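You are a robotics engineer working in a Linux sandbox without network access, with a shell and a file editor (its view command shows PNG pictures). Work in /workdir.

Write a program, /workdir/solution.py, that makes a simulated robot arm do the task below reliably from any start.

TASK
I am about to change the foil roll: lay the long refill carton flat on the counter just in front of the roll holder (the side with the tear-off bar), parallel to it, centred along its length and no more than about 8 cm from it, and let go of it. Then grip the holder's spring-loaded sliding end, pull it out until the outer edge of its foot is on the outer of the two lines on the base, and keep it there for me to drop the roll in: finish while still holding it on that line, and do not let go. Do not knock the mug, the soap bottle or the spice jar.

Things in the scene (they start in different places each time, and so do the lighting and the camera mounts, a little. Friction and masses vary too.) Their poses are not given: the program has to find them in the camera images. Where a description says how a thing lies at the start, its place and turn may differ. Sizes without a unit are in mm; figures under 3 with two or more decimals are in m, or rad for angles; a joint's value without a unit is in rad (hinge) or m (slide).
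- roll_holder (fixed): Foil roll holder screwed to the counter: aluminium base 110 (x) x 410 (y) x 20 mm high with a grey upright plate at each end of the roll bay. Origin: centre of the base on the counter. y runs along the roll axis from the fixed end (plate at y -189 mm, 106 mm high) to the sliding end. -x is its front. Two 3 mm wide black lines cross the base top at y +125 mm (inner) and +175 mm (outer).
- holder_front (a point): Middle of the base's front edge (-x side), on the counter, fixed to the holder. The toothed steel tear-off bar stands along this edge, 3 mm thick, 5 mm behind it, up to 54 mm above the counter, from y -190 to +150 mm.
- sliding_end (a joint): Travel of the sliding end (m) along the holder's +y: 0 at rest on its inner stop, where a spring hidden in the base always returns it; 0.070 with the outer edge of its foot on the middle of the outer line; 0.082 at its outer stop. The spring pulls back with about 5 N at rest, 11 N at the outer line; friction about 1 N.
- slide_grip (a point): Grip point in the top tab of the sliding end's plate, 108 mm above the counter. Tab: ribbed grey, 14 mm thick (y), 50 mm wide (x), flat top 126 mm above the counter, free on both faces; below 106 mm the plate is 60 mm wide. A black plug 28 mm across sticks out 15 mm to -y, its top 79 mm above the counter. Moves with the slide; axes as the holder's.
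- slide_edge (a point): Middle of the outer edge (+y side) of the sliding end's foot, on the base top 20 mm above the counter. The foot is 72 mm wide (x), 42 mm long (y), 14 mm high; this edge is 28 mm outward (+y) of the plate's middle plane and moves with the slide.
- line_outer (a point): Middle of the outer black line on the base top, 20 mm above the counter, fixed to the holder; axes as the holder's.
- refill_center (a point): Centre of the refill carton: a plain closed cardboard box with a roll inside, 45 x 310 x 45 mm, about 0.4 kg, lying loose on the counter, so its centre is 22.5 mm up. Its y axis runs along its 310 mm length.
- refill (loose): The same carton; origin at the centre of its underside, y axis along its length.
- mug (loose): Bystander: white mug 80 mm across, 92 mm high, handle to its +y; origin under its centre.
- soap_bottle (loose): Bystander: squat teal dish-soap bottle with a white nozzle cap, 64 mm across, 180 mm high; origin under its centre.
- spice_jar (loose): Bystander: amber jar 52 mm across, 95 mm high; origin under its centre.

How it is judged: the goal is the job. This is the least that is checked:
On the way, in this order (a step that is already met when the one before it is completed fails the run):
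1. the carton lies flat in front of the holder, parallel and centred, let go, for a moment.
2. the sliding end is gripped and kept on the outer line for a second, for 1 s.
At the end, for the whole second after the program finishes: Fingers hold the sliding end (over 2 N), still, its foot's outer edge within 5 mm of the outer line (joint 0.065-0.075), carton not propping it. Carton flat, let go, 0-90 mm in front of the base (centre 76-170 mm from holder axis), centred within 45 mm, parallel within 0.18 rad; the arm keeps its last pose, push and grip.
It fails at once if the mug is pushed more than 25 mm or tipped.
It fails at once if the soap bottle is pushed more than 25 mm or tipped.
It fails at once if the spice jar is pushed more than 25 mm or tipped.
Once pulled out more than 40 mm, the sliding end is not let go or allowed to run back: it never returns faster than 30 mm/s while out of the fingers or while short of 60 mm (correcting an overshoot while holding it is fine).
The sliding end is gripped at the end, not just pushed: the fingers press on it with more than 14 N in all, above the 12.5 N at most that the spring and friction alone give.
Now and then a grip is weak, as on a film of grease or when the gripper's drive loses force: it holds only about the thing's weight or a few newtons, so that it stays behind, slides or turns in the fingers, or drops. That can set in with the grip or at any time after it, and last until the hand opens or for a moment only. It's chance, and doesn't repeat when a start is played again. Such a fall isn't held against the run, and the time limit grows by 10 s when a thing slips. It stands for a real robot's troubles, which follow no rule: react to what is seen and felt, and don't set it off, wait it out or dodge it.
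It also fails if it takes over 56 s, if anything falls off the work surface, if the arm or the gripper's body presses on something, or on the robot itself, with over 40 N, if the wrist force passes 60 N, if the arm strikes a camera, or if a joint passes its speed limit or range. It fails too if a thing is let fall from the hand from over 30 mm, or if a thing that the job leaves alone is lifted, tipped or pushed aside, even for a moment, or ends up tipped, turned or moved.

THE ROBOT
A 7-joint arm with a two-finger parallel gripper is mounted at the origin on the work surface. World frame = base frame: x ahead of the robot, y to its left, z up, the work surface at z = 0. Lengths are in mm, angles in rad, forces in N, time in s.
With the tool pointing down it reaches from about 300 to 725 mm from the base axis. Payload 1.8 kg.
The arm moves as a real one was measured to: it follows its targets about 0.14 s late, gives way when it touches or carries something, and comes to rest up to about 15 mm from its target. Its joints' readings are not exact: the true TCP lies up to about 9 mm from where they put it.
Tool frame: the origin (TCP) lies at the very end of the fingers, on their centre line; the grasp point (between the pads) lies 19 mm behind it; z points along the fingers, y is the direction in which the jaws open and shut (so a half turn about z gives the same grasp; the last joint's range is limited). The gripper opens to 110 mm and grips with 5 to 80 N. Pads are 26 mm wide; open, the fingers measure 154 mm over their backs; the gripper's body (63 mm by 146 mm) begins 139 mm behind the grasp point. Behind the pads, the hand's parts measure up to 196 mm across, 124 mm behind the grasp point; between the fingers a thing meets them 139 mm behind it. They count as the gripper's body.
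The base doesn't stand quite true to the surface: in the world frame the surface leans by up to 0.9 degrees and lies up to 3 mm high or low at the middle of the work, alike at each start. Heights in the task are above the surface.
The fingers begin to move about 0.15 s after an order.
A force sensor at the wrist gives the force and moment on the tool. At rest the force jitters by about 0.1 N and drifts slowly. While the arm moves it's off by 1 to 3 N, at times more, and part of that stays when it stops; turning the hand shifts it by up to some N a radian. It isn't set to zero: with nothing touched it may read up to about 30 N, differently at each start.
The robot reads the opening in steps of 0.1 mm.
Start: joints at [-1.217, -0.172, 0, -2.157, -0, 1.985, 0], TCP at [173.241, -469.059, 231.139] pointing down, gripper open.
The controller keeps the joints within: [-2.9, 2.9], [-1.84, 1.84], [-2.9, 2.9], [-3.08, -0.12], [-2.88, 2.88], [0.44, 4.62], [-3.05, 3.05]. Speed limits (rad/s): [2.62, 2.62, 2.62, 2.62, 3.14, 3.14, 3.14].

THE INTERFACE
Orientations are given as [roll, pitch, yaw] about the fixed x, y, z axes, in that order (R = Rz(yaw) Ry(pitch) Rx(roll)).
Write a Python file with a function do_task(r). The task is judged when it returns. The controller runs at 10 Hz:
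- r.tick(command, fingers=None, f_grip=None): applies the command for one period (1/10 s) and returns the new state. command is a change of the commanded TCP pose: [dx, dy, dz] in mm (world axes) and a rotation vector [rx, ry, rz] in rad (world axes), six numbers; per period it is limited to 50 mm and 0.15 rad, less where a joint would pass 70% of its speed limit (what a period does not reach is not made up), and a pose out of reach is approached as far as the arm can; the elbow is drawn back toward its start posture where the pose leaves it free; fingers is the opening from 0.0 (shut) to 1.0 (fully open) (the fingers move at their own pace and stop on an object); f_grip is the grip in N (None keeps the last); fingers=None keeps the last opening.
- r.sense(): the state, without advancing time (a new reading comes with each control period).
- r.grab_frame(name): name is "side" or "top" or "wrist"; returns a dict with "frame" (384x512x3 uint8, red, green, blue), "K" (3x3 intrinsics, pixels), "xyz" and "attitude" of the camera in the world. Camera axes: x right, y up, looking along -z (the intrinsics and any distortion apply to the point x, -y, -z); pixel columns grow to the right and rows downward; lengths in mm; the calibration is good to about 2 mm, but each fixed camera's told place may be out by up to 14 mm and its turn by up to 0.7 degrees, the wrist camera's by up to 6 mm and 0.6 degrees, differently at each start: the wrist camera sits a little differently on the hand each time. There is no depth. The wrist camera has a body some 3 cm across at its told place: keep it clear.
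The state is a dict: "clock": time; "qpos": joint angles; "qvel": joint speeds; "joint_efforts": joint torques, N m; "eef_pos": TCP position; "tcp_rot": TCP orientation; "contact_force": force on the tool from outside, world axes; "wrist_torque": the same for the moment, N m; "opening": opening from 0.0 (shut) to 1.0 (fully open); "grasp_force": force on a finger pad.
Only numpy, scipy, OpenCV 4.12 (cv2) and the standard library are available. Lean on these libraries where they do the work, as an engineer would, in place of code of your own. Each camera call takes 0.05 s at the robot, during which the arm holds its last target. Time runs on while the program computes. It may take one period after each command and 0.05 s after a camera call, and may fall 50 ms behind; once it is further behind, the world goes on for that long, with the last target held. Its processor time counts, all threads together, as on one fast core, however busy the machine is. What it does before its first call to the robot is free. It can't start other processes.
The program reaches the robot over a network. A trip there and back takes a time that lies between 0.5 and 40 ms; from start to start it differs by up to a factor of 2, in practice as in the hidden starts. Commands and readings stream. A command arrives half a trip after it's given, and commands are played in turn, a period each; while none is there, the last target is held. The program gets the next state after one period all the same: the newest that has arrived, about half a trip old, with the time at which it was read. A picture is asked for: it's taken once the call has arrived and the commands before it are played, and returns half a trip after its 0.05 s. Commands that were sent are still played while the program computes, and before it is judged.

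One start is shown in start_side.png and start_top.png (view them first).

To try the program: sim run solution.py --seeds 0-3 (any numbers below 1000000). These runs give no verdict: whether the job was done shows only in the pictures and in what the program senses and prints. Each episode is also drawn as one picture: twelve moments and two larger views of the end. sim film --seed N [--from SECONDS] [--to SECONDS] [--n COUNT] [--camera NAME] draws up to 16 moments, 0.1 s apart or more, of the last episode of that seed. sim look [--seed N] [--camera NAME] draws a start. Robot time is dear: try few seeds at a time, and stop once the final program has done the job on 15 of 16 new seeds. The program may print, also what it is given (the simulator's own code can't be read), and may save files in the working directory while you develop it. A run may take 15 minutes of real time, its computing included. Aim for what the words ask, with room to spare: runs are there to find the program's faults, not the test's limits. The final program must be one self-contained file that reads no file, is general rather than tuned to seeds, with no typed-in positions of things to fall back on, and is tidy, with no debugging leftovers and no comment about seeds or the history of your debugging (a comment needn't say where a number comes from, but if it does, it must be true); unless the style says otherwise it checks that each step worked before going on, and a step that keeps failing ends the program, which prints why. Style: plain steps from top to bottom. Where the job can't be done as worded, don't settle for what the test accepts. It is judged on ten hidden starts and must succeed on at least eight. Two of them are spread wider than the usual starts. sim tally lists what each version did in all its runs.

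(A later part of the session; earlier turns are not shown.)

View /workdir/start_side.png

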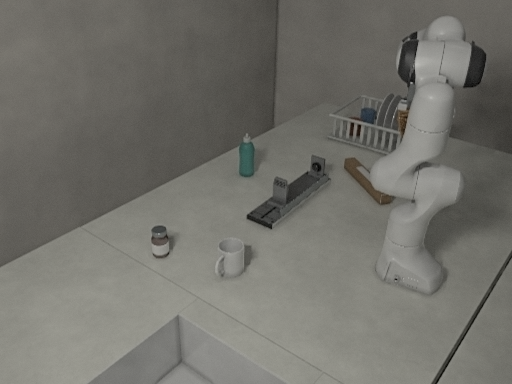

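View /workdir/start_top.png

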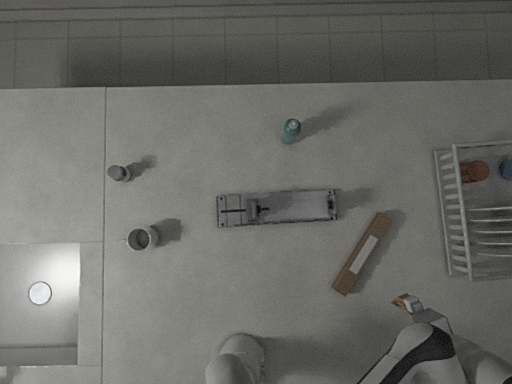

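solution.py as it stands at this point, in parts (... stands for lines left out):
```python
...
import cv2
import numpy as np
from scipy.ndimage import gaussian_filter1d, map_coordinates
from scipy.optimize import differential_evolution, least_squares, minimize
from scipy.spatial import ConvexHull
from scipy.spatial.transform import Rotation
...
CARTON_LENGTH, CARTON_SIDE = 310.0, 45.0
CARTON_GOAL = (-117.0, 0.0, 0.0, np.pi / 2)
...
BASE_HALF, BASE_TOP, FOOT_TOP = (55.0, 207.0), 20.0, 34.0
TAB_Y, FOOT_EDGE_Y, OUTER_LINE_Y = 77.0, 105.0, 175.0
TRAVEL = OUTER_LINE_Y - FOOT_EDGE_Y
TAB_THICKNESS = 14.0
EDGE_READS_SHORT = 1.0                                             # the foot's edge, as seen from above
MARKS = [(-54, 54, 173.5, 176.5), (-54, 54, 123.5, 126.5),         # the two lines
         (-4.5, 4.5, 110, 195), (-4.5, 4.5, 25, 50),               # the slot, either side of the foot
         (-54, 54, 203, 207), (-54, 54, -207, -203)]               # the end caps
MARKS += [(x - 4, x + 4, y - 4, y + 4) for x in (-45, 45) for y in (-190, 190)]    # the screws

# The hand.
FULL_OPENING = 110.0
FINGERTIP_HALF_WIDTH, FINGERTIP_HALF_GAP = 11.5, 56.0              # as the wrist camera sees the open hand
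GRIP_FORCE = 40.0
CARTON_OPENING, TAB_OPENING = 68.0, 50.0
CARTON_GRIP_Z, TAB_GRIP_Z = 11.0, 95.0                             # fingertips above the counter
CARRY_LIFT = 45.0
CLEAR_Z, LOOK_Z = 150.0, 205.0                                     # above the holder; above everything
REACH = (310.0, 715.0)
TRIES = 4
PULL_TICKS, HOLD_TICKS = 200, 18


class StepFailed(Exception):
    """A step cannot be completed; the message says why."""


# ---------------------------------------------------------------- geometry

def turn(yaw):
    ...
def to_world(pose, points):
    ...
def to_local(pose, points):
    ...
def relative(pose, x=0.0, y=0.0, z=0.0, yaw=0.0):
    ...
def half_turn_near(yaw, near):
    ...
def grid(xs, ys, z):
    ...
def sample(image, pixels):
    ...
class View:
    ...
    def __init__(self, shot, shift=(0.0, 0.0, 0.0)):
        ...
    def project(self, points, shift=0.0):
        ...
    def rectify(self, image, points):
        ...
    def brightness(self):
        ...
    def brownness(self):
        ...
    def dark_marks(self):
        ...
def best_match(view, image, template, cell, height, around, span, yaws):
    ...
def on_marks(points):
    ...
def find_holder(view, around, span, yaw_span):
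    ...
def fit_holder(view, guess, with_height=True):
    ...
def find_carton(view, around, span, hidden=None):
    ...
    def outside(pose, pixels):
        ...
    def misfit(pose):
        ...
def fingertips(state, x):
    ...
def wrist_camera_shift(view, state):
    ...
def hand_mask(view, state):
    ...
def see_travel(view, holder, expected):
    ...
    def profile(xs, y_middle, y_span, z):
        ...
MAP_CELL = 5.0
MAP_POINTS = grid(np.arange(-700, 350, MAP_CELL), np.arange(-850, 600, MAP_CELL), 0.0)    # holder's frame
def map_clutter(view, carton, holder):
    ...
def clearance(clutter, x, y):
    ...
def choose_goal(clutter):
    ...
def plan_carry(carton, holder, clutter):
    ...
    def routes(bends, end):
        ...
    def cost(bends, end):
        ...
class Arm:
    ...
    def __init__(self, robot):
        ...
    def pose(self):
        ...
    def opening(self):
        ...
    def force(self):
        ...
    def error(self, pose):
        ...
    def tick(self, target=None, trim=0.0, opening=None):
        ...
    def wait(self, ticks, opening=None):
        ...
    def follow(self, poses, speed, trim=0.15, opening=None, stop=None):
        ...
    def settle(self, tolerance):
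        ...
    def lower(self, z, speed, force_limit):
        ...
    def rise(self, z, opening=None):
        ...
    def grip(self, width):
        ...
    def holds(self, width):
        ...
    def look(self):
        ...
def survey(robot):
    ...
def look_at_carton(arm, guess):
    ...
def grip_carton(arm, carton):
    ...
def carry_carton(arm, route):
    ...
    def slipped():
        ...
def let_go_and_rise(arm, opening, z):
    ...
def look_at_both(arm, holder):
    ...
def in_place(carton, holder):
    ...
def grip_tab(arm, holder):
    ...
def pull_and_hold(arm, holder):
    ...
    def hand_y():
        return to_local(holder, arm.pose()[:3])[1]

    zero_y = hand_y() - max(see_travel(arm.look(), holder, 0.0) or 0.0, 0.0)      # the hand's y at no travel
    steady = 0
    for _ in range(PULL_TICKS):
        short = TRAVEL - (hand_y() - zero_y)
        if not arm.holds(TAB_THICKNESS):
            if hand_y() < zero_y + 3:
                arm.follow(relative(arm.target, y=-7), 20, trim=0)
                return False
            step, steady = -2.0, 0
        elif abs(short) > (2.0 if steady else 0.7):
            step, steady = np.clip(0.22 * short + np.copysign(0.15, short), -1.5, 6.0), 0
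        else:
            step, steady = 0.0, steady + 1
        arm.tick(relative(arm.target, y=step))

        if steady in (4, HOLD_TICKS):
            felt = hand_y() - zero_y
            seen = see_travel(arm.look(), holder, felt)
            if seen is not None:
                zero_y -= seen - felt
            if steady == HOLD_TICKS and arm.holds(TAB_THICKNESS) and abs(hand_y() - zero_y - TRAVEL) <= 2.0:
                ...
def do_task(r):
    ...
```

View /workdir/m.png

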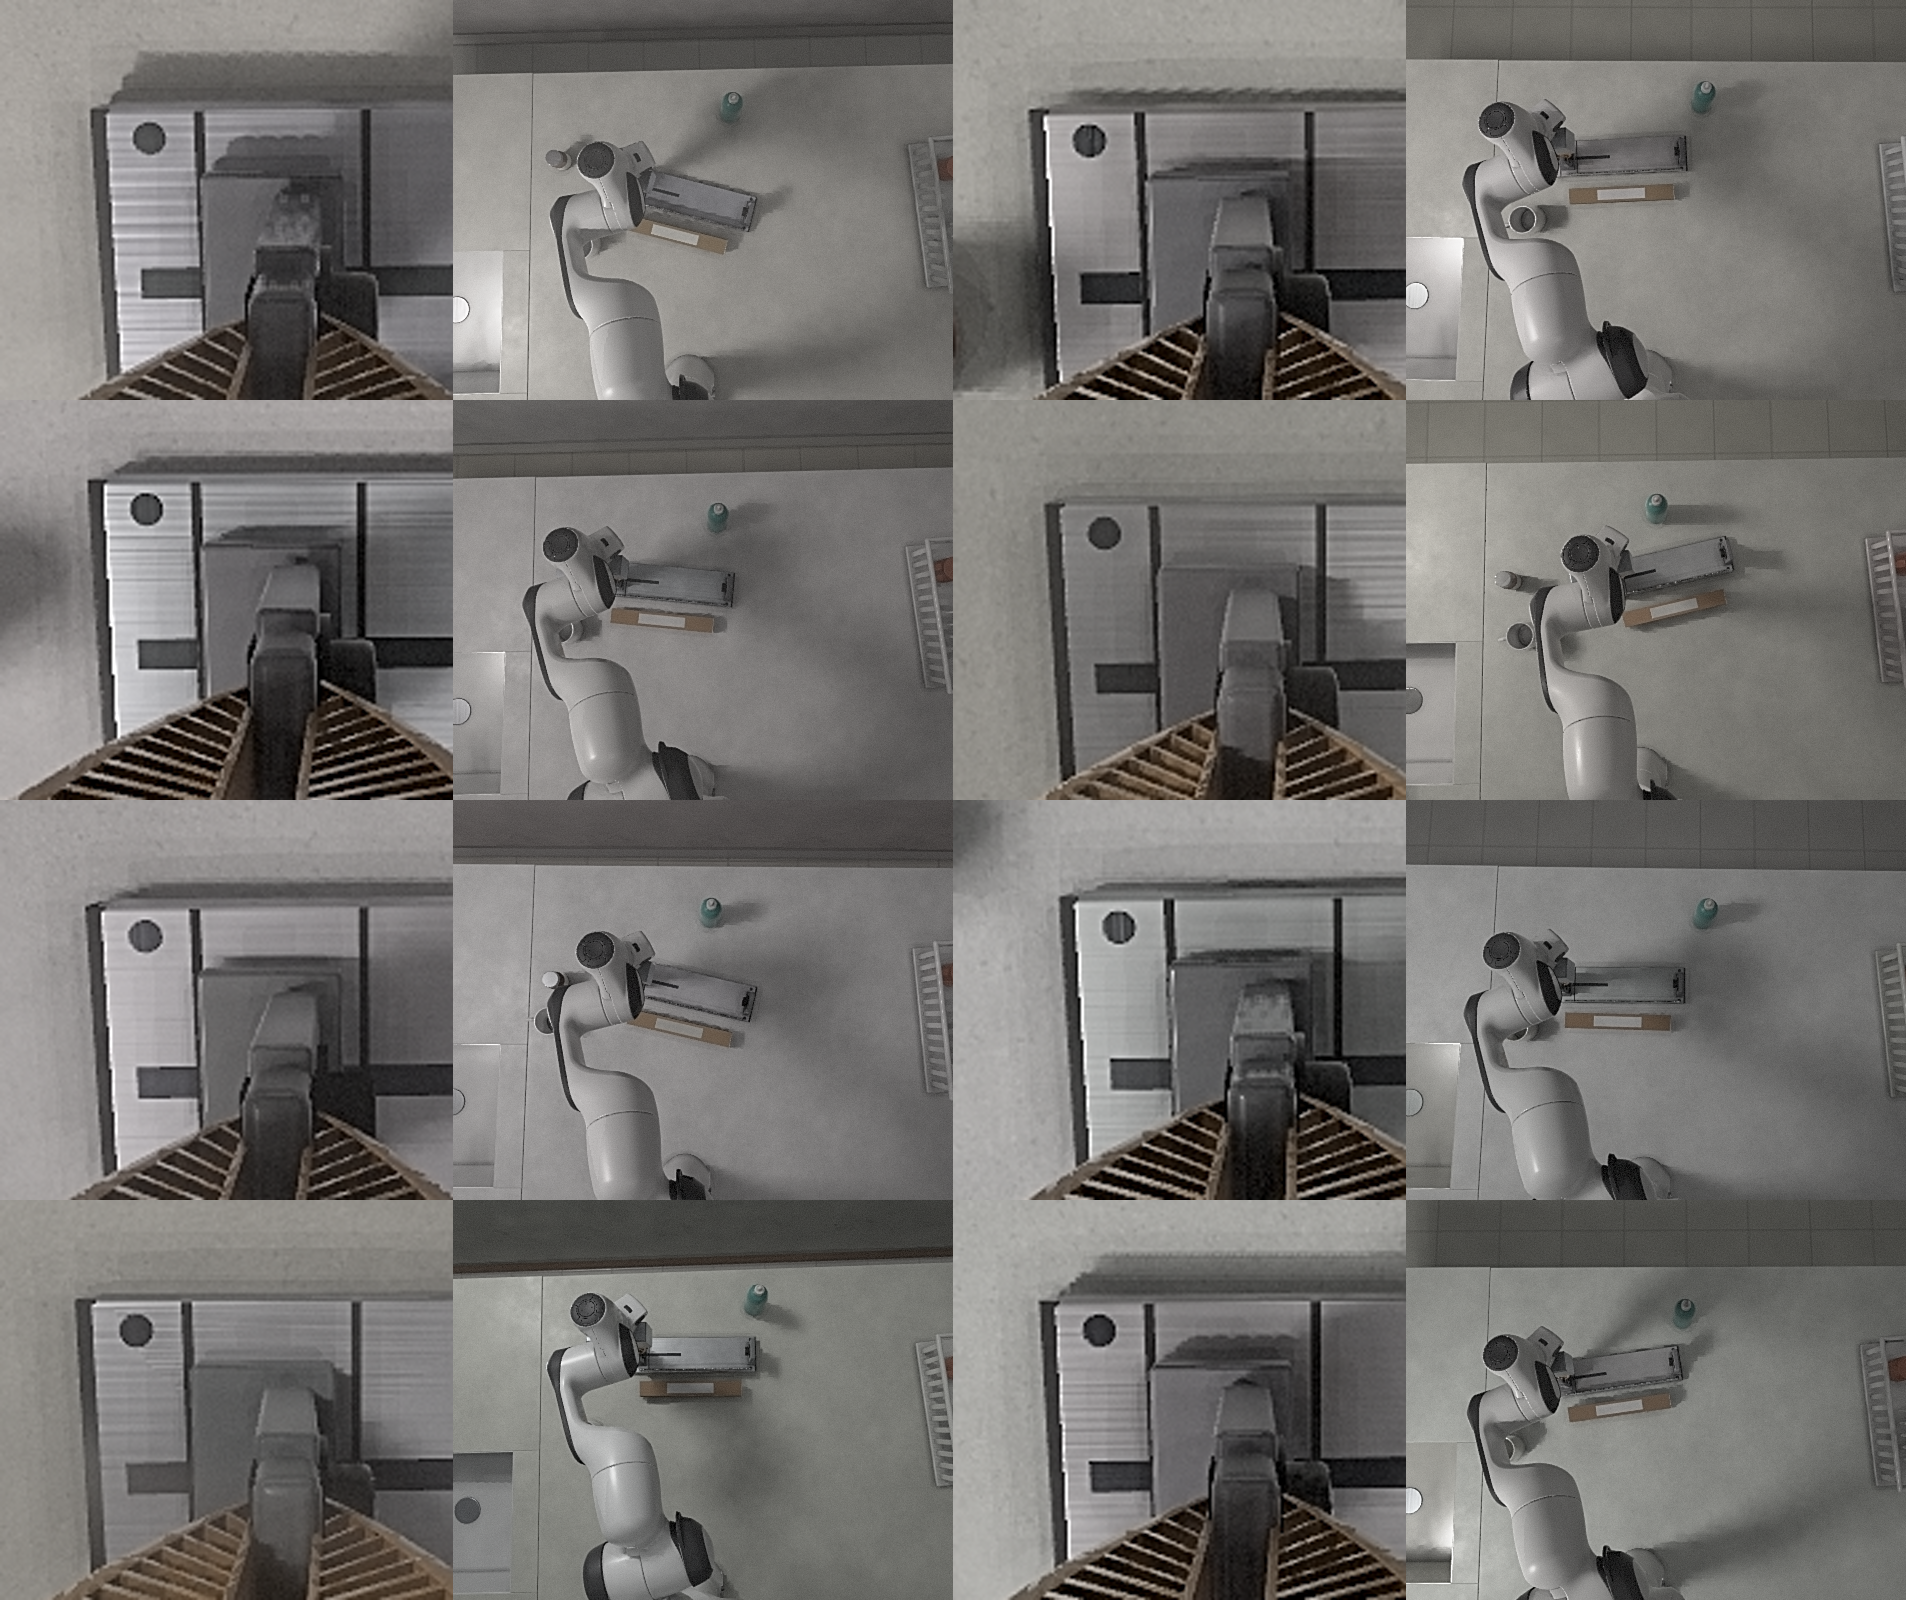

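```bash
cd /workdir; python - <<'E'
s=open('solution.py').read()
s=s.replace("(2.0 if steady else 0.7)","(ON_LINE if steady else ON_LINE / 2)").replace("- TRAVEL) <= 2.0:","- TRAVEL) <= ON_LINE:")
s=s.replace("PULL_TICKS, HOLD_TICKS = 200, 18\n","PULL_TICKS, HOLD_TICKS = 200, 18\nON_LINE = 1.3                                                      # leeway for the foot's edge; the line is 3 wide\n")
s=s.replace("# The hand.\n","# The hand and how it is used.\n")
open('solution.py','w').write(s)
E
cat solution.py; python -m pyflakes solution.py; awk 'length>120' solution.py
```

```text
"""Lay the refill carton in front of the foil holder, then pull the sliding end to the outer line and hold it.

Lengths are in mm. A pose is [x, y, z, yaw]; for a thing, z is the height of the counter under it.
"""
import cv2
import numpy as np
from scipy.ndimage import gaussian_filter1d, map_coordinates
from scipy.optimize import differential_evolution, least_squares, minimize
from scipy.spatial import ConvexHull
from scipy.spatial.transform import Rotation

cv2.setNumThreads(1)

# The carton, with x along its length, and where it is to lie in the holder's frame.
CARTON_LENGTH, CARTON_SIDE = 310.0, 45.0
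CARTON_GOAL = (-117.0, 0.0, 0.0, np.pi / 2)

# The holder, in its own frame. Its dark marks are boxes (x from, x to, y from, y to) on the base top.
BASE_HALF, BASE_TOP, FOOT_TOP = (55.0, 207.0), 20.0, 34.0
TAB_Y, FOOT_EDGE_Y, OUTER_LINE_Y = 77.0, 105.0, 175.0
TRAVEL = OUTER_LINE_Y - FOOT_EDGE_Y
TAB_THICKNESS = 14.0
EDGE_READS_SHORT = 1.0                                             # the foot's edge, as seen from above
MARKS = [(-54, 54, 173.5, 176.5), (-54, 54, 123.5, 126.5),         # the two lines
         (-4.5, 4.5, 110, 195), (-4.5, 4.5, 25, 50),               # the slot, either side of the foot
         (-54, 54, 203, 207), (-54, 54, -207, -203)]               # the end caps
MARKS += [(x - 4, x + 4, y - 4, y + 4) for x in (-45, 45) for y in (-190, 190)]    # the screws

# The hand and how it is used.
FULL_OPENING = 110.0
FINGERTIP_HALF_WIDTH, FINGERTIP_HALF_GAP = 11.5, 56.0              # as the wrist camera sees the open hand
GRIP_FORCE = 40.0
CARTON_OPENING, TAB_OPENING = 68.0, 50.0
CARTON_GRIP_Z, TAB_GRIP_Z = 11.0, 95.0                             # fingertips above the counter
CARRY_LIFT = 45.0
CLEAR_Z, LOOK_Z = 150.0, 205.0                                     # above the holder; above everything
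REACH = (310.0, 715.0)
TRIES = 4
PULL_TICKS, HOLD_TICKS = 200, 18
ON_LINE = 1.3                                                      # leeway for the foot's edge; the line is 3 wide


class StepFailed(Exception):
    """A step cannot be completed; the message says why."""


# ---------------------------------------------------------------- geometry

def turn(yaw):
    return Rotation.from_euler("z", yaw).as_matrix()


def to_world(pose, points):
    return np.asarray(points, float) @ turn(pose[3]).T + pose[:3]


def to_local(pose, points):
    return (np.asarray(points, float) - pose[:3]) @ turn(pose[3])


def relative(pose, x=0.0, y=0.0, z=0.0, yaw=0.0):
    """The world pose of a pose given in the frame of `pose`."""
    return np.append(to_world(pose, [x, y, z]), pose[3] + yaw)


def half_turn_near(yaw, near):
    """`yaw` plus the number of half turns that brings it closest to `near`."""
    return yaw + np.pi * np.round((near - yaw) / np.pi)


def grid(xs, ys, z):
    x, y = np.meshgrid(xs, ys, indexing="ij")
    return np.stack([x, y, np.full(x.shape, z)], axis=-1)


def sample(image, pixels):
    return map_coordinates(image, [pixels[..., 1], pixels[..., 0]], order=1)


# ---------------------------------------------------------------- seeing

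class View:
    """A picture and its camera; `shift` corrects the camera's told place, along its own axes."""

    def __init__(self, shot, shift=(0.0, 0.0, 0.0)):
        self.rgb = shot["frame"].astype(np.float32)
        self.K = np.asarray(shot["K"])
        self.axes = Rotation.from_euler("xyz", shot["attitude"]).as_matrix() * [1, -1, -1]
        self.place = shot["xyz"] + self.axes @ shift

    def project(self, points, shift=0.0):
        ray = ((points - self.place) @ self.axes - shift) @ self.K.T
        return ray[..., :2] / ray[..., 2:]

    def rectify(self, image, points):
        """The values of `image` where a grid of world points is seen."""
        return cv2.remap(image, self.project(points).astype(np.float32), None, cv2.INTER_LINEAR)

    def brightness(self):
        return np.log(self.rgb.mean(axis=2) + 10)

    def brownness(self):
        """About 0 on the counter and 0.1 or more on cardboard or a finger, whatever the light."""
        rgb = cv2.GaussianBlur(self.rgb, (0, 0), 0.8)
        tint = (rgb[..., 0] - rgb[..., 2]) / (rgb.sum(axis=2) + 30)
        return tint - np.median(tint[::4, ::4])

    def dark_marks(self):
        """How much darker than their surroundings marks up to about 15 mm across are."""
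        size = int(8 * self.K[0, 0] / self.place[2]) * 2 + 3
        disc = cv2.getStructuringElement(cv2.MORPH_ELLIPSE, (size, size))
        return cv2.morphologyEx(cv2.GaussianBlur(self.brightness(), (0, 0), 0.6), cv2.MORPH_BLACKHAT, disc)


def best_match(view, image, template, cell, height, around, span, yaws):
    """Pose and correlation of a flat template at `height`, within `span` of `around` and about within reach."""
    cells = int(span / cell)
    xs, ys = (cell * (np.arange(size + 2 * cells) - (size - 1) / 2 - cells) for size in template.shape)
    points = grid(xs, ys, height)
    offsets = cell * np.arange(-cells, cells + 1.0)
    best = (around, -1.0)
    for yaw in yaws:
        frame = relative(around, yaw=yaw)
        scores = cv2.matchTemplate(view.rectify(image, to_world(frame, points)), template, cv2.TM_CCOEFF_NORMED)
        robot = to_local(frame, np.zeros(3))
        reachable = (offsets[:, None] - robot[0]) ** 2 + (offsets - robot[1]) ** 2 < (REACH[1] + 100) ** 2
        _, score, _, (col, row) = cv2.minMaxLoc(np.where(reachable, scores, -1))
        if score > best[1]:
            best = (relative(frame, offsets[row], offsets[col]), score)
    return best


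def on_marks(points):
    x, y = points[..., 0], points[..., 1]
    return np.any([(x > x0) & (x < x1) & (y > y0) & (y < y1) for x0, x1, y0, y1 in MARKS], axis=0)


def find_holder(view, around, span, yaw_span):
    """The holder's pose, by the pattern of dark marks on its base, or None."""
    cell = 3
    points = grid(np.arange(-71.5, 72), np.arange(-224.5, 225), 0.0)
    long_edges = (np.abs(np.abs(points[..., 0]) - BASE_HALF[0]) < 3) & (np.abs(points[..., 1]) < BASE_HALF[1])
    fine = np.maximum(on_marks(points), 0.35 * long_edges).astype(np.float32)
    template = cv2.resize(cv2.GaussianBlur(fine, (0, 0), 2), None, fx=1 / cell, fy=1 / cell,
                          interpolation=cv2.INTER_AREA)
    marks = cv2.GaussianBlur(view.dark_marks(), (0, 0), 2 * view.K[0, 0] / view.place[2])
    pose, score = best_match(view, marks, template, cell, BASE_TOP, around, span,
                             np.arange(-yaw_span, yaw_span, 0.03))
    return pose if score > 0.25 else None


def fit_holder(view, guess, with_height=True):
    """Refine the holder's pose so that its model marks fall on the dark ones."""
    points = grid(np.arange(-54, 55, 2.0), np.arange(-207, 208, 1.0), BASE_TOP)
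    points = points[on_marks(points)]
    marks, unit = view.dark_marks(), np.array([1, 1, 2 * with_height, 0.006])
    for blur in (2.5, 0.8):
        image = cv2.GaussianBlur(marks, (0, 0), blur)
        fit = minimize(lambda p: -sample(image, view.project(to_world(guess + p * unit, points))).mean(),
                       np.zeros(4), method="Nelder-Mead",
                       options={"initial_simplex": np.vstack([np.zeros(4), blur * np.eye(4)]), "xatol": 0.1})
        guess = guess + fit.x * unit
    return guess


def find_carton(view, around, span, hidden=None):
    """The carton's pose, by its brown outline, or None. `hidden` masks what the hand covers."""
    brown = view.brownness()
    if hidden is None:
        hidden = np.zeros(brown.shape, np.uint8)
    brown[hidden > 0] = 0

    cell = 5
    cells = grid(np.arange(-180, 181, cell), np.arange(-50, 51, cell), 0.0)
    template = (np.abs(cells[..., :2]) <= [CARTON_LENGTH / 2, CARTON_SIDE / 2]).all(axis=-1).astype(np.float32)
    template[(np.abs(cells[..., :2]) <= [75, 12]).all(axis=-1)] = 0.3          # the white label
    # A little fixed noise keeps blank patches from correlating by chance.
    noise = np.random.default_rng(0).normal(0, 0.006, brown.shape).astype(np.float32)
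    guess, score = best_match(view, np.clip(brown, 0, 0.12) + noise, template, cell, 0.8 * CARTON_SIDE,
                              around, span, np.arange(-np.pi / 2, np.pi / 2, 0.07))
    if score < 0.45:
        return None

    corners = np.array([(x * CARTON_LENGTH / 2, y * CARTON_SIDE / 2, z * CARTON_SIDE)
                        for x in (-1, 1) for y in (-1, 1) for z in (0, 1)])

    def outside(pose, pixels):
        sides = ConvexHull(view.project(to_world(pose, corners))).equations
        return (pixels @ sides[:, :2].T + sides[:, 2]).max(axis=1)

    level = np.percentile(view.rectify(brown, to_world(guess, cells + [0, 0, CARTON_SIDE]))[template == 1], 75)
    contours, _ = cv2.findContours((brown > level / 2).astype(np.uint8), cv2.RETR_EXTERNAL, cv2.CHAIN_APPROX_NONE)
    outline = np.vstack(contours)[:, 0]
    cut_off = cv2.dilate(hidden, np.ones((5, 5), np.uint8), borderType=cv2.BORDER_CONSTANT, borderValue=1)
    outline = outline[cut_off[outline[:, 1], outline[:, 0]] == 0]
    outline = outline[np.abs(outside(guess, outline)) < 20 * view.K[0, 0] / view.place[2]]
    if len(outline) < 40:
        return None

    def misfit(pose):
        """In pixels, with a weak pull toward the expected height for views that say little about it."""
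        return np.append(outside(pose, outline) + 0.5, np.full(100, 0.05 * (pose[2] - around[2])))

    unit = np.array([1, 1, 1, 0.005])
    for tolerance in (4.0, 1.0):
        fit = least_squares(lambda p: misfit(guess + p * unit), np.zeros(4),
                            loss="cauchy", f_scale=tolerance, max_nfev=25)
        guess = guess + fit.x * unit
    return guess


def fingertips(state, x):
    """The point at tool `x` on the inner edge of each open fingertip: left in the wrist picture, then right."""
    tips = [[x, -FINGERTIP_HALF_GAP, 0], [x, FINGERTIP_HALF_GAP, 0]]
    return Rotation.from_euler("xyz", state["tcp_rot"]).apply(tips) + state["eef_pos"]


def wrist_camera_shift(view, state):
    """How far the wrist camera sits from its told place, from where it sees the open fingertips; zero if unclear."""
    corners, middles = fingertips(state, FINGERTIP_HALF_WIDTH), fingertips(state, 0.0)
    brown = view.brownness()
    top_rows, edge_columns = [], []
    for (u, v), inward in zip(np.round(view.project(corners)).astype(int), (1, -1)):
        window = brown[v - 18:v + 45, u - 22:u + 23]
        level = np.percentile(window, 80)
        if level < 0.03:
            return np.zeros(3)
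        top = (window > level / 2).any(axis=1).argmax()
        finger_width = (window[top + 10:top + 24] > level / 2).sum(axis=1).mean()
        top_rows.append(v - 18.5 + top)
        edge_columns.append(u + inward * (finger_width - 22.5))
    shift = least_squares(lambda s: np.append(view.project(corners, s)[:, 1] - top_rows,
                                              view.project(middles, s)[:, 0] - edge_columns), np.zeros(3)).x
    return shift if np.linalg.norm(shift) < 10 else np.zeros(3)


def hand_mask(view, state):
    """The part of a wrist picture that the open hand covers."""
    mask = np.zeros(view.rgb.shape[:2], np.uint8)
    outline = np.array([(-8, -8), (-8, 40), (75, 175), (300, 175), (300, 100), (120, 25), (8, -8)])
    for tip, side in zip(view.project(fingertips(state, FINGERTIP_HALF_WIDTH)), (-1, 1)):
        cv2.fillPoly(mask, [np.int32(tip + outline * [side, 1])], 1)
    mask[-24:] = 1
    return mask


def see_travel(view, holder, expected):
    """The sliding end's travel, from its foot's edge and the outer line in one picture, or None if unclear.

    The line is read beside the foot; the edge is where the foot stops covering the black slot.
    """
    image, step = view.brightness(), 0.25

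    def profile(xs, y_middle, y_span, z):
        ys = y_middle + np.arange(-y_span, y_span, step)
        return ys, view.rectify(image, to_world(holder, grid(xs, ys, z))).mean(axis=0)

    ys, across = profile(np.arange(40.0, 51), OUTER_LINE_Y, 8, BASE_TOP)
    darkness = gaussian_filter1d(across, 1.3 / step, order=2) * (1.3 / step) ** 2
    at_rest = ys[darkness.argmax()] - TRAVEL - EDGE_READS_SHORT
    ys, along = profile(np.arange(-2.0, 2.5, 0.5), at_rest + expected, 5, FOOT_TOP)
    drop = -gaussian_filter1d(along, 0.8 / step, order=1) / step
    if darkness.max() < 0.08 or drop.max() < 0.06:
        return None
    return ys[drop.argmax()] - at_rest


# ---------------------------------------------------------------- planning

MAP_CELL = 5.0
MAP_POINTS = grid(np.arange(-700, 350, MAP_CELL), np.arange(-850, 600, MAP_CELL), 0.0)    # holder's frame


def map_clutter(view, carton, holder):
    """Distance over the counter to the nearest other thing: any fine detail in the top view, which shadows lack."""
    bright = cv2.GaussianBlur(view.brightness(), (0, 0), 0.8)
    disc = cv2.getStructuringElement(cv2.MORPH_ELLIPSE, (5, 5))
    detail = cv2.morphologyEx(bright, cv2.MORPH_CLOSE, disc) - cv2.morphologyEx(bright, cv2.MORPH_OPEN, disc)
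    points = to_world(holder, MAP_POINTS + [0, 0, 70])
    taken = view.rectify(detail, points) > 0.1
    for pose, half in ((carton, (CARTON_LENGTH / 2, CARTON_SIDE / 2)), (holder, BASE_HALF)):
        taken &= (np.abs(to_local(pose, points)[..., :2]) > np.add(half, 40)).any(axis=-1)
    return MAP_CELL * cv2.distanceTransform((~taken).astype(np.uint8), cv2.DIST_L2, 5)


def clearance(clutter, x, y):
    return map_coordinates(clutter, [(x - MAP_POINTS[0, 0, 0]) / MAP_CELL, (y - MAP_POINTS[0, 0, 1]) / MAP_CELL],
                           order=0, mode="nearest")


def choose_goal(clutter):
    """The carton's place in the holder's frame, drawn back a little if something stands by its far end."""
    x, y, z, yaw = CARTON_GOAL
    for dx, dy in ((0, 0), (5, -8), (10, -16), (12, -24)):
        if clearance(clutter, x + dx + np.array([-1, 1]) * CARTON_SIDE / 2,
                     np.full(2, y + dy + CARTON_LENGTH / 2)).min() > 35:
            break
    return np.array([x + dx, y + dy, z, yaw])


def plan_carry(carton, holder, clutter):
    """A smooth route for the carton round the holder and the clutter, ending lengthwise; rows of world poses."""
    start = np.append(to_local(holder, carton[:3]), carton[3] - holder[3])
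    goal = choose_goal(clutter)
    robot = to_local(holder, np.zeros(3))
    t = np.linspace(0, 1, 30)[:, None, None]
    spine = np.linspace(-1, 1, 11)[:, None, None] * (CARTON_LENGTH / 2 - 12)

    def routes(bends, end):
        """Cubic Bezier curves in the holder's frame, indexed [step, coordinate, candidate]."""
        bends = np.insert(bends.reshape(2, 3, -1), 2, 0.0, axis=1)
        straight = (1 - t) * start[:, None] + t * end[:, None]
        return straight + 3 * t * (1 - t) * ((1 - t) * bends[0] + t * bends[1])

    def cost(bends, end):
        route = routes(bends, end)
        x, y, _, yaw = route.transpose(1, 0, 2)
        px, py = x + spine * np.cos(yaw), y + spine * np.sin(yaw)
        to_holder = np.abs([px, py]) - np.reshape(BASE_HALF, (2, 1, 1, 1))
        to_holder = np.hypot(*np.maximum(to_holder, 0)) + np.minimum(to_holder.max(axis=0), 0)
        off_lane = np.clip(py / 120, 0, 1) * np.abs(px - goal[0])
        radius = np.hypot(x - robot[0], y - robot[1])
        crowding = (3 * np.maximum(65 - to_holder.min(axis=0), 0) ** 2
                    + 0.5 * np.maximum(90 - clearance(clutter, px, py).min(axis=0), 0) ** 2
                    + 0.5 * off_lane.max(axis=0) ** 2
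                    + 3 * (radius - np.clip(radius, *REACH)) ** 2)
        steps = np.linalg.norm(np.diff(route, axis=0) * [[1], [1], [1], [150]], axis=1)
        return np.sqrt(len(steps) * (steps ** 2).sum(axis=0)) + crowding.mean(axis=0)

    plans = []
    for end in (goal, goal - [0, 0, 0, np.pi]):
        fit = differential_evolution(cost, [(-300, 150), (-250, 250), (-1, 1)] * 2, args=(end,), popsize=8,
                                     maxiter=50, polish=False, vectorized=True, updating="deferred", seed=0)
        plans.append((fit.fun, routes(fit.x, end)[..., 0]))
    return np.array([relative(holder, *pose) for pose in min(plans, key=lambda plan: plan[0])[1]])


# ---------------------------------------------------------------- moving

class Arm:
    """Moves the hand, pointing down, along smooth paths and trims away its steady error."""

    def __init__(self, robot):
        self.robot = robot
        self.state = robot.sense()
        self.target = self.pose()
        self.earlier = [self.target, self.target]
        self.camera_shift = np.zeros(3)

    def pose(self):
        return np.append(self.state["eef_pos"], self.state["tcp_rot"][2])

    def opening(self):
        return self.state["opening"] * FULL_OPENING

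    def force(self):
        return np.asarray(self.state["contact_force"])

    def error(self, pose):
        """The move, as a command, from where the hand is to `pose`."""
        wanted = Rotation.from_euler("xyz", [np.pi, 0, pose[3]])
        twist = wanted * Rotation.from_euler("xyz", self.state["tcp_rot"]).inv()
        return np.append(pose[:3] - self.state["eef_pos"], twist.as_rotvec())

    def tick(self, target=None, trim=0.0, opening=None):
        """One period. The trim compares the hand with the target of two periods ago, as it follows late."""
        target = self.target if target is None else target
        step = target - self.target
        lagging = self.error(0.8 * self.earlier[0] + 0.2 * self.earlier[1])
        limit = np.array([6, 6, 6, 0.03, 0.03, 0.03])
        command = np.insert(step, 3, [0, 0]) + trim * np.clip(lagging, -limit, limit)
        self.earlier = [self.earlier[1], self.target]
        self.target = target
        fingers = None if opening is None else opening / FULL_OPENING
        self.state = self.robot.tick(command, fingers=fingers, f_grip=GRIP_FORCE)

    def wait(self, ticks, opening=None):
        for _ in range(ticks):
            self.tick(opening=opening)

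    def follow(self, poses, speed, trim=0.15, opening=None, stop=None):
        """Move through `poses` at a peak `speed` in mm/s; False if `stop()` ended the move early."""
        path = np.vstack([self.target, poses])
        along = np.append(0, np.cumsum(np.linalg.norm(np.diff(path, axis=0) * [1, 1, 1, 280], axis=1)))
        ticks = int(max(15.7 * along[-1] / speed, 0.9 * np.sqrt(along[-1]), 1)) + 1
        for share in (1 - np.cos(np.linspace(0, np.pi, ticks + 1)[1:])) / 2:
            self.tick(np.array([np.interp(share * along[-1], along, c) for c in path.T]), trim, opening)
            if stop is not None and stop():
                return False
        return True

    def settle(self, tolerance):
        """Trim until the hand is at rest within `tolerance` of its target, for two seconds at most."""
        for count in range(20):
            before = self.pose()
            self.tick(trim=0.25)
            still = np.linalg.norm((self.pose() - before)[:3]) < 0.8
            if count >= 2 and still and np.linalg.norm(self.error(self.target)[:3]) < tolerance:
                return

    def lower(self, z, speed, force_limit):
        """Go straight down to height `z`; False if the hand met something on the way."""
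        free = self.force()[2]
        return self.follow([*self.target[:2], z, self.target[3]], speed, trim=[0.2, 0.2, 0, 0.2, 0.2, 0.2],
                           stop=lambda: self.force()[2] - free > force_limit)

    def rise(self, z, opening=None):
        self.follow([*self.target[:2], z, self.target[3]], 300, opening=opening)

    def grip(self, width):
        """Close the fingers; True if they press on something about `width` thick."""
        self.wait(3, opening=0.0)
        for _ in range(10):
            before = self.opening()
            self.tick()
            if abs(self.opening() - before) < 0.3:
                break
        return self.holds(width)

    def holds(self, width):
        return abs(self.opening() - width) < 6 and self.state["grasp_force"] > GRIP_FORCE / 2

    def look(self):
        view = View(self.robot.grab_frame("wrist"), self.camera_shift)
        self.state = self.robot.sense()
        return view


# ---------------------------------------------------------------- the steps

def survey(robot):
    """Find the holder, the carton and the clutter in the top view."""
    middle = np.array([np.mean(REACH), 0.0, 0.0, 0.0])
    for _ in range(TRIES):
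        view = View(robot.grab_frame("top"))
        holder = find_holder(view, middle, span=320, yaw_span=0.9)
        carton = find_carton(view, middle, span=630)
        if holder is not None and carton is not None:
            holder = fit_holder(view, holder, with_height=False)
            carton[3] = half_turn_near(carton[3], np.arctan2(carton[1], carton[0]))     # easy on the last joint
            return holder, carton, map_clutter(view, carton, holder)
    raise StepFailed("the top camera does not show both the holder and the carton")


def look_at_carton(arm, guess):
    """Hover over the carton with the hand open and measure its pose, with the yaw nearest the guess's."""
    for _ in range(TRIES):
        arm.follow(relative(guess, z=LOOK_Z), 380, opening=FULL_OPENING)
        arm.settle(8)
        if not arm.camera_shift.any():
            arm.camera_shift = wrist_camera_shift(arm.look(), arm.state)
        view = arm.look()
        carton = find_carton(view, guess, span=200, hidden=hand_mask(view, arm.state))
        if carton is None:
            continue
        carton[3] = half_turn_near(carton[3], guess[3])
        if np.linalg.norm((carton - guess)[:2]) < 40 and abs(carton[3] - guess[3]) < 0.2:
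            return carton
        guess = carton
    raise StepFailed("the wrist camera does not find the carton")


def grip_carton(arm, carton):
    """Grip the carton by its middle; False if a finger lands on something or the grip is not firm."""
    arm.follow(relative(carton, z=CARTON_SIDE + 25), 300, opening=CARTON_OPENING)
    arm.settle(2.5)
    if not arm.lower(carton[2] + CARTON_GRIP_Z, 90, force_limit=10):
        if arm.pose()[2] > carton[2] + CARTON_SIDE / 2:
            return False
        arm.rise(arm.pose()[2] + 4)
    arm.wait(2)
    return arm.grip(CARTON_SIDE)


def carry_carton(arm, route):
    """Carry the gripped carton low along the route and set it down; False if it slipped on the way."""
    resting_z = arm.pose()[2]
    route = route + [0, 0, resting_z - route[0, 2] + CARRY_LIFT, 0]

    def slipped():
        return not arm.holds(CARTON_SIDE)

    arrived = arm.follow(route[0], 150, stop=slipped) and arm.follow(route, 260, stop=slipped)
    arm.settle(4 if arrived else 15)
    if arm.opening() > CARTON_SIDE - 8:
        arm.lower(resting_z - 7, 60, force_limit=12)
        arm.wait(2)
    return arrived


def let_go_and_rise(arm, opening, z):
    arm.wait(5, opening=opening)
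    arm.rise(z)


def look_at_both(arm, holder):
    """Measure the holder and the carton in one wrist picture; the carton may be None."""
    arm.follow(relative(holder, x=-125, z=240), 380, opening=FULL_OPENING)
    arm.settle(8)
    for _ in range(TRIES):
        view = arm.look()
        rough = find_holder(view, holder, span=45, yaw_span=0.1)
        if rough is not None:
            holder = fit_holder(view, rough)
            return holder, find_carton(view, relative(holder, *CARTON_GOAL), 150, hand_mask(view, arm.state))
    raise StepFailed("the wrist camera does not find the holder")


def in_place(carton, holder):
    x, y, _ = to_local(holder, carton[:3])
    skew = half_turn_near(carton[3] - holder[3], CARTON_GOAL[3]) - CARTON_GOAL[3]
    print(f"The carton lies {-x - BASE_HALF[0] - CARTON_SIDE / 2:.0f} mm from the base, {y:.0f} mm off centre, "
          f"{skew:.2f} rad askew.")
    return abs(x - CARTON_GOAL[0]) < 28 and abs(y) < 35 and abs(skew) < 0.09


def grip_tab(arm, holder):
    """Grip the tab of the sliding end across its thickness; returns the holder's pose as seen from close by."""
    for _ in range(TRIES):
        arm.follow(relative(holder, y=TAB_Y, z=CLEAR_Z), 300, opening=TAB_OPENING)
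        arm.settle(4)
        holder = fit_holder(arm.look(), holder)
        arm.follow(relative(holder, y=TAB_Y, z=CLEAR_Z - 10), 100)
        if arm.lower(holder[2] + TAB_GRIP_Z, 90, force_limit=8):
            arm.settle(2)
            if arm.grip(TAB_THICKNESS):
                return holder
        print("No firm grip on the sliding end.")
        let_go_and_rise(arm, TAB_OPENING, holder[2] + CLEAR_Z)
    raise StepFailed("the sliding end could not be gripped")


def pull_and_hold(arm, holder):
    """Pull the gripped tab until its foot is on the outer line, and watch it stay there.

    While the grip is weak the inner finger eases the tab back instead; False once it is back on its stop.
    """
    def hand_y():
        return to_local(holder, arm.pose()[:3])[1]

    zero_y = hand_y() - max(see_travel(arm.look(), holder, 0.0) or 0.0, 0.0)      # the hand's y at no travel
    steady = 0
    for _ in range(PULL_TICKS):
        short = TRAVEL - (hand_y() - zero_y)
        if not arm.holds(TAB_THICKNESS):
            if hand_y() < zero_y + 3:
                arm.follow(relative(arm.target, y=-7), 20, trim=0)
                return False
            step, steady = -2.0, 0
        elif abs(short) > (ON_LINE if steady else ON_LINE / 2):
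            step, steady = np.clip(0.22 * short + np.copysign(0.15, short), -1.5, 6.0), 0
        else:
            step, steady = 0.0, steady + 1
        arm.tick(relative(arm.target, y=step))

        if steady in (4, HOLD_TICKS):
            felt = hand_y() - zero_y
            seen = see_travel(arm.look(), holder, felt)
            if seen is not None:
                zero_y -= seen - felt
            if steady == HOLD_TICKS and arm.holds(TAB_THICKNESS) and abs(hand_y() - zero_y - TRAVEL) <= ON_LINE:
                print(f"Holding the sliding end at {hand_y() - zero_y:.1f} of {TRAVEL:.0f} mm "
                      f"({'by the joints alone' if seen is None else 'seen'}), grip {arm.state['grasp_force']:.0f} N.")
                return True
    raise StepFailed("the sliding end does not come to rest on the outer line")


def do_task(r):
    arm = Arm(r)
    try:
        # 1. Find things. The wrist camera's view of the carton tells how far out the top camera is.
        holder, from_top, clutter = survey(r)
        carton = look_at_carton(arm, from_top)
        holder[:3] += carton[:3] - from_top[:3]

        # 2. Lay the carton in front of the holder, let go, and look at how it lies.
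        for _ in range(TRIES):
            route = plan_carry(carton, holder, clutter)
            arrived = grip_carton(arm, carton) and carry_carton(arm, route)
            carton = np.array([*arm.target[:2], carton[2], arm.target[3]])
            let_go_and_rise(arm, CARTON_OPENING, holder[2] + CLEAR_Z)
            if arrived:
                holder, seen = look_at_both(arm, holder)
                if seen is not None:
                    if in_place(seen, holder):
                        break
                    carton = np.append(seen[:3], half_turn_near(seen[3], carton[3]))
            print("The carton is not in place; picking it up again." if arrived else
                  "The carton was not held firmly; picking it up again.")
            carton = look_at_carton(arm, carton)
        else:
            raise StepFailed("the carton could not be laid in front of the holder")

        # 3. Grip the sliding end, pull it to the outer line and keep holding it.
        for _ in range(TRIES):
            holder = grip_tab(arm, holder)
            if pull_and_hold(arm, holder):
                return
            print("The grip went weak; the sliding end is back on its stop for a new grip.")
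            let_go_and_rise(arm, TAB_OPENING, holder[2] + CLEAR_Z)
        raise StepFailed("the grip on the sliding end keeps going weak")
    except StepFailed as why:
        print(f"Stopped: {why}.")
```

```bash
cd /workdir; sed -i 's/About 0 on the counter and 0.1 or more on cardboard or a finger, whatever the light./About 0 on the counter, whatever the tint of the light, and about 0.1 on cardboard or a finger./' solution.py; sim run solution.py --seeds 200-207 | grep -v drawn
```

```text
seed 200: ran (28.2 s, 0.97 s of it while the program computed)
  peaks (forces smoothed over 0.04 s; joint_speed as a share of its limit): {'wrist_N': 12.37, 'joint_speed': 0.38}
  printed:
    The carton lies 37 mm from the base, 8 mm off centre, -0.00 rad askew.
    Holding the sliding end at 70.2 of 70 mm (seen), grip 40 N.
seed 201: ran (28.05 s, 0.96 s of it while the program computed)
  peaks (forces smoothed over 0.04 s; joint_speed as a share of its limit): {'wrist_N': 13.28, 'joint_speed': 0.38}
  printed:
    The carton lies 42 mm from the base, -6 mm off centre, 0.00 rad askew.
    Holding the sliding end at 70.2 of 70 mm (seen), grip 41 N.
seed 202: ran (28.71 s, 0.91 s of it while the program computed)
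  peaks (forces smoothed over 0.04 s; joint_speed as a share of its limit): {'wrist_N': 12.14, 'joint_speed': 0.37}
  printed:
    The carton lies 45 mm from the base, 2 mm off centre, -0.00 rad askew.
    Holding the sliding end at 70.3 of 70 mm (seen), grip 41 N.
seed 203: ran (29.82 s, 0.98 s of it while the program computed)
  peaks (forces smoothed over 0.04 s; joint_speed as a share of its limit): {'wrist_N': 12.36, 'joint_speed': 0.35}
  printed:
    The carton lies 41 mm from the base, -5 mm off centre, 0.01 rad askew.
    Holding the sliding end at 70.5 of 70 mm (seen), grip 40 N.
seed 204: ran (27.69 s, 0.97 s of it while the program computed)
  peaks (forces smoothed over 0.04 s; joint_speed as a share of its limit): {'wrist_N': 12.0, 'joint_speed': 0.38}
  printed:
    The carton lies 38 mm from the base, -6 mm off centre, 0.00 rad askew.
    Holding the sliding end at 68.7 of 70 mm (seen), grip 41 N.
seed 205: ran (28.68 s, 1.03 s of it while the program computed)
  peaks (forces smoothed over 0.04 s; joint_speed as a share of its limit): {'wrist_N': 12.06, 'joint_speed': 0.38}
  printed:
    The carton lies 38 mm from the base, -3 mm off centre, 0.01 rad askew.
    Holding the sliding end at 69.8 of 70 mm (seen), grip 40 N.
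seed 206: ran (29.49 s, 0.99 s of it while the program computed)
  peaks (forces smoothed over 0.04 s; joint_speed as a share of its limit): {'wrist_N': 12.05, 'joint_speed': 0.38}
  printed:
    The carton lies 43 mm from the base, -8 mm off centre, 0.00 rad askew.
    Holding the sliding end at 70.4 of 70 mm (seen), grip 41 N.
seed 207: ran (27.87 s, 0.96 s of it while the program computed)
  peaks (forces smoothed over 0.04 s; joint_speed as a share of its limit): {'wrist_N': 12.09, 'joint_speed': 0.38}
  printed:
    The carton lies 43 mm from the base, -1 mm off centre, 0.01 rad askew.
    Holding the sliding end at 70.0 of 70 mm (seen), grip 41 N.
8 run
```

```bash
cd /workdir; sim run solution.py --seeds 208-215 | grep -v drawn; sim tally; python -c "
import cv2,numpy as np,glob
im=[cv2.imread(glob.glob(f'pics/film_*_{s}.png')[0]) for s in range(200,216)]
t=[np.hstack([cv2.resize(i[805:955,170:340],(204,180),interpolation=cv2.INTER_CUBIC),i[30:210,40:270],i[480:660,940:1170],cv2.resize(i[740:1040,650:1100],(270,180),interpolation=cv2.INTER_AREA)]) for i in im]
cv2.imwrite('m.png',np.vstack([np.hstack(t[i*2:i*2+2]) for i in range(8)]))"
```

View /workdir/m.png

```text
seed 208: ran (30.12 s, 0.91 s of it while the program computed)
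  peaks (forces smoothed over 0.04 s; joint_speed as a share of its limit): {'wrist_N': 12.13, 'joint_speed': 0.39}
  printed:
    The carton lies 36 mm from the base, -4 mm off centre, 0.01 rad askew.
    Holding the sliding end at 70.2 of 70 mm (seen), grip 41 N.
seed 209: ran (27.77 s, 0.93 s of it while the program computed)
  peaks (forces smoothed over 0.04 s; joint_speed as a share of its limit): {'wrist_N': 12.24, 'joint_speed': 0.37}
  printed:
    The carton lies 37 mm from the base, -4 mm off centre, -0.00 rad askew.
    Holding the sliding end at 69.5 of 70 mm (seen), grip 40 N.
seed 210: ran (29.07 s, 0.95 s of it while the program computed)
  peaks (forces smoothed over 0.04 s; joint_speed as a share of its limit): {'wrist_N': 12.19, 'joint_speed': 0.36}
  printed:
    The carton lies 25 mm from the base, -26 mm off centre, -0.00 rad askew.
    Holding the sliding end at 69.6 of 70 mm (seen), grip 41 N.
seed 211: ran (26.91 s, 0.92 s of it while the program computed)
  peaks (forces smoothed over 0.04 s; joint_speed as a share of its limit): {'wrist_N': 12.01, 'joint_speed': 0.4}
  printed:
    The carton lies 38 mm from the base, -6 mm off centre, -0.00 rad askew.
    Holding the sliding end at 70.2 of 70 mm (seen), grip 41 N.
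seed 212: ran (27.25 s, 0.92 s of it while the program computed)
  peaks (forces smoothed over 0.04 s; joint_speed as a share of its limit): {'wrist_N': 12.14, 'joint_speed': 0.4}
  printed:
    The carton lies 36 mm from the base, -5 mm off centre, -0.01 rad askew.
    Holding the sliding end at 69.4 of 70 mm (seen), grip 40 N.
seed 213: ran (27.27 s, 0.84 s of it while the program computed)
  peaks (forces smoothed over 0.04 s; joint_speed as a share of its limit): {'wrist_N': 12.07, 'joint_speed': 0.38}
  printed:
    The carton lies 42 mm from the base, 10 mm off centre, 0.02 rad askew.
    Holding the sliding end at 69.7 of 70 mm (seen), grip 40 N.
seed 214: ran (27.48 s, 0.97 s of it while the program computed)
  peaks (forces smoothed over 0.04 s; joint_speed as a share of its limit): {'wrist_N': 12.66, 'joint_speed': 0.39}
  printed:
    The carton lies 44 mm from the base, -1 mm off centre, -0.00 rad askew.
    Holding the sliding end at 69.9 of 70 mm (seen), grip 41 N.
seed 215: ran (24.89 s, 0.97 s of it while the program computed)
  peaks (forces smoothed over 0.04 s; joint_speed as a share of its limit): {'wrist_N': 12.49, 'joint_speed': 0.38}
  printed:
    The carton lies 45 mm from the base, 3 mm off centre, -0.01 rad askew.
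    Holding the sliding end at 69.5 of 70 mm (seen), grip 41 N.
8 run
version 1, p0.py: 1 runs, on seeds 0; peak wrist force 0 N, highest fall 0 mm, largest shift of a thing to be left alone 0 mm
version 2, p1.py: 1 runs, on seeds 0; peak wrist force 1 N, highest fall 0 mm, largest shift of a thing to be left alone 0 mm
version 3, dev.py: 2 runs, on seeds 0-1; peak wrist force 12 N, highest fall 0 mm, largest shift of a thing to be left alone 0 mm
version 4, dev.py: 4 runs, on seeds 6,13,25,28; peak wrist force 12 N, highest fall 0 mm, largest shift of a thing to be left alone 0 mm
version 5, touch.py: 3 runs, on seeds 0,6,25; peak wrist force 5 N, highest fall 0 mm, largest shift of a thing to be left alone 0 mm
version 6, dev.py: 2 runs, on seeds 0,36; peak wrist force 14 N, highest fall 30 mm, largest shift of a thing to be left alone 0 mm
version 7, dev.py: 1 runs, on seeds 8; peak wrist force 12 N, highest fall 0 mm, largest shift of a thing to be left alone 0 mm
version 8, solution.py: 8 runs, on seeds 100-107; peak wrist force 13 N, highest fall 0 mm, largest shift of a thing to be left alone 0 mm
version 9, solution.py as it stands: 16 runs, on seeds 200-215; peak wrist force 13 N, highest fall 0 mm, largest shift of a thing to be left alone 0 mm
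```

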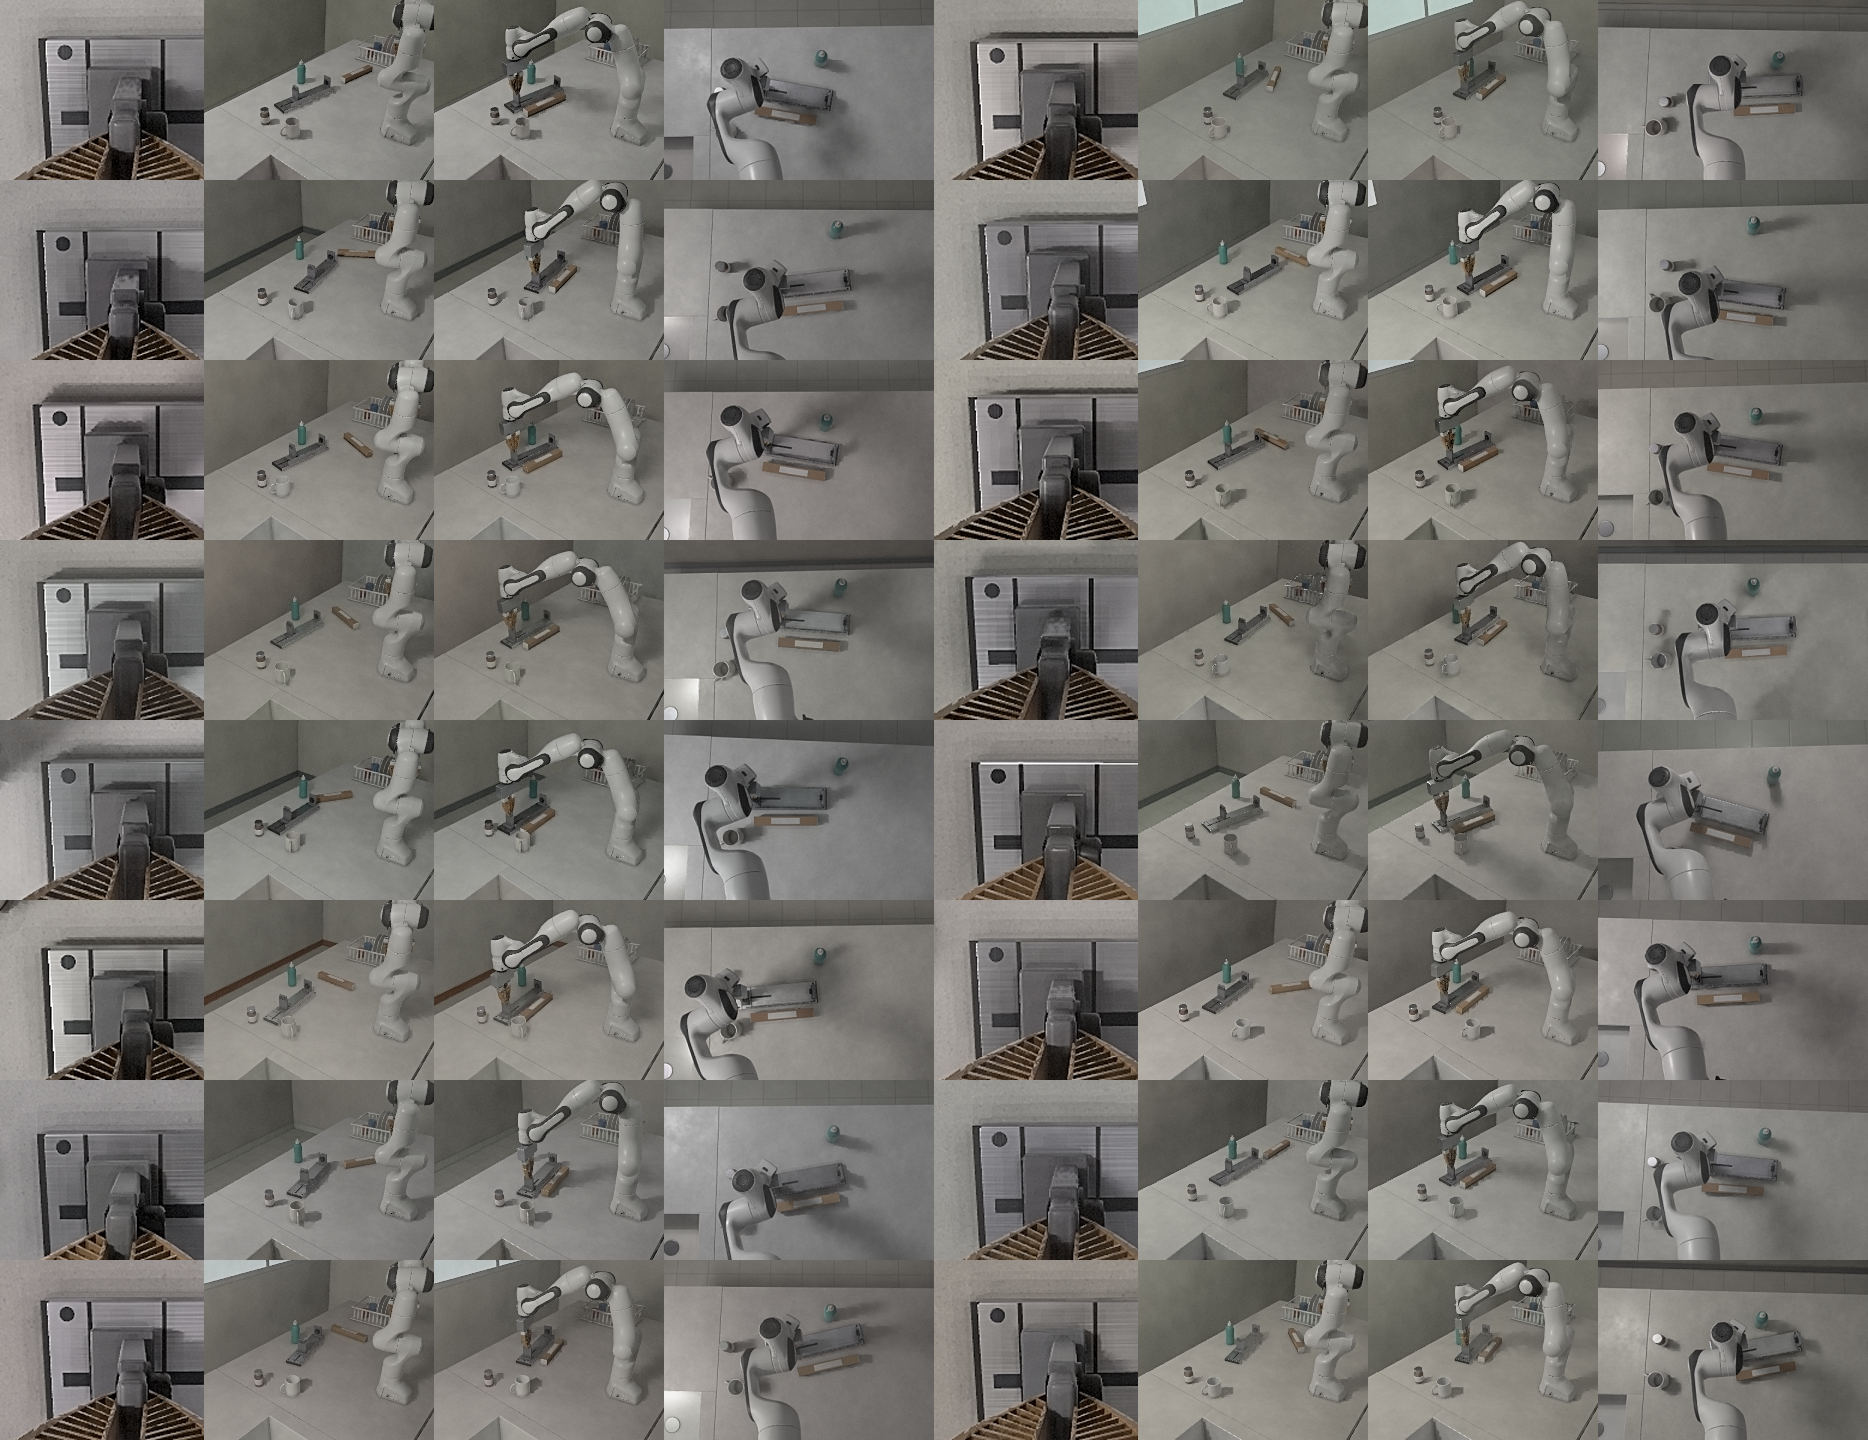

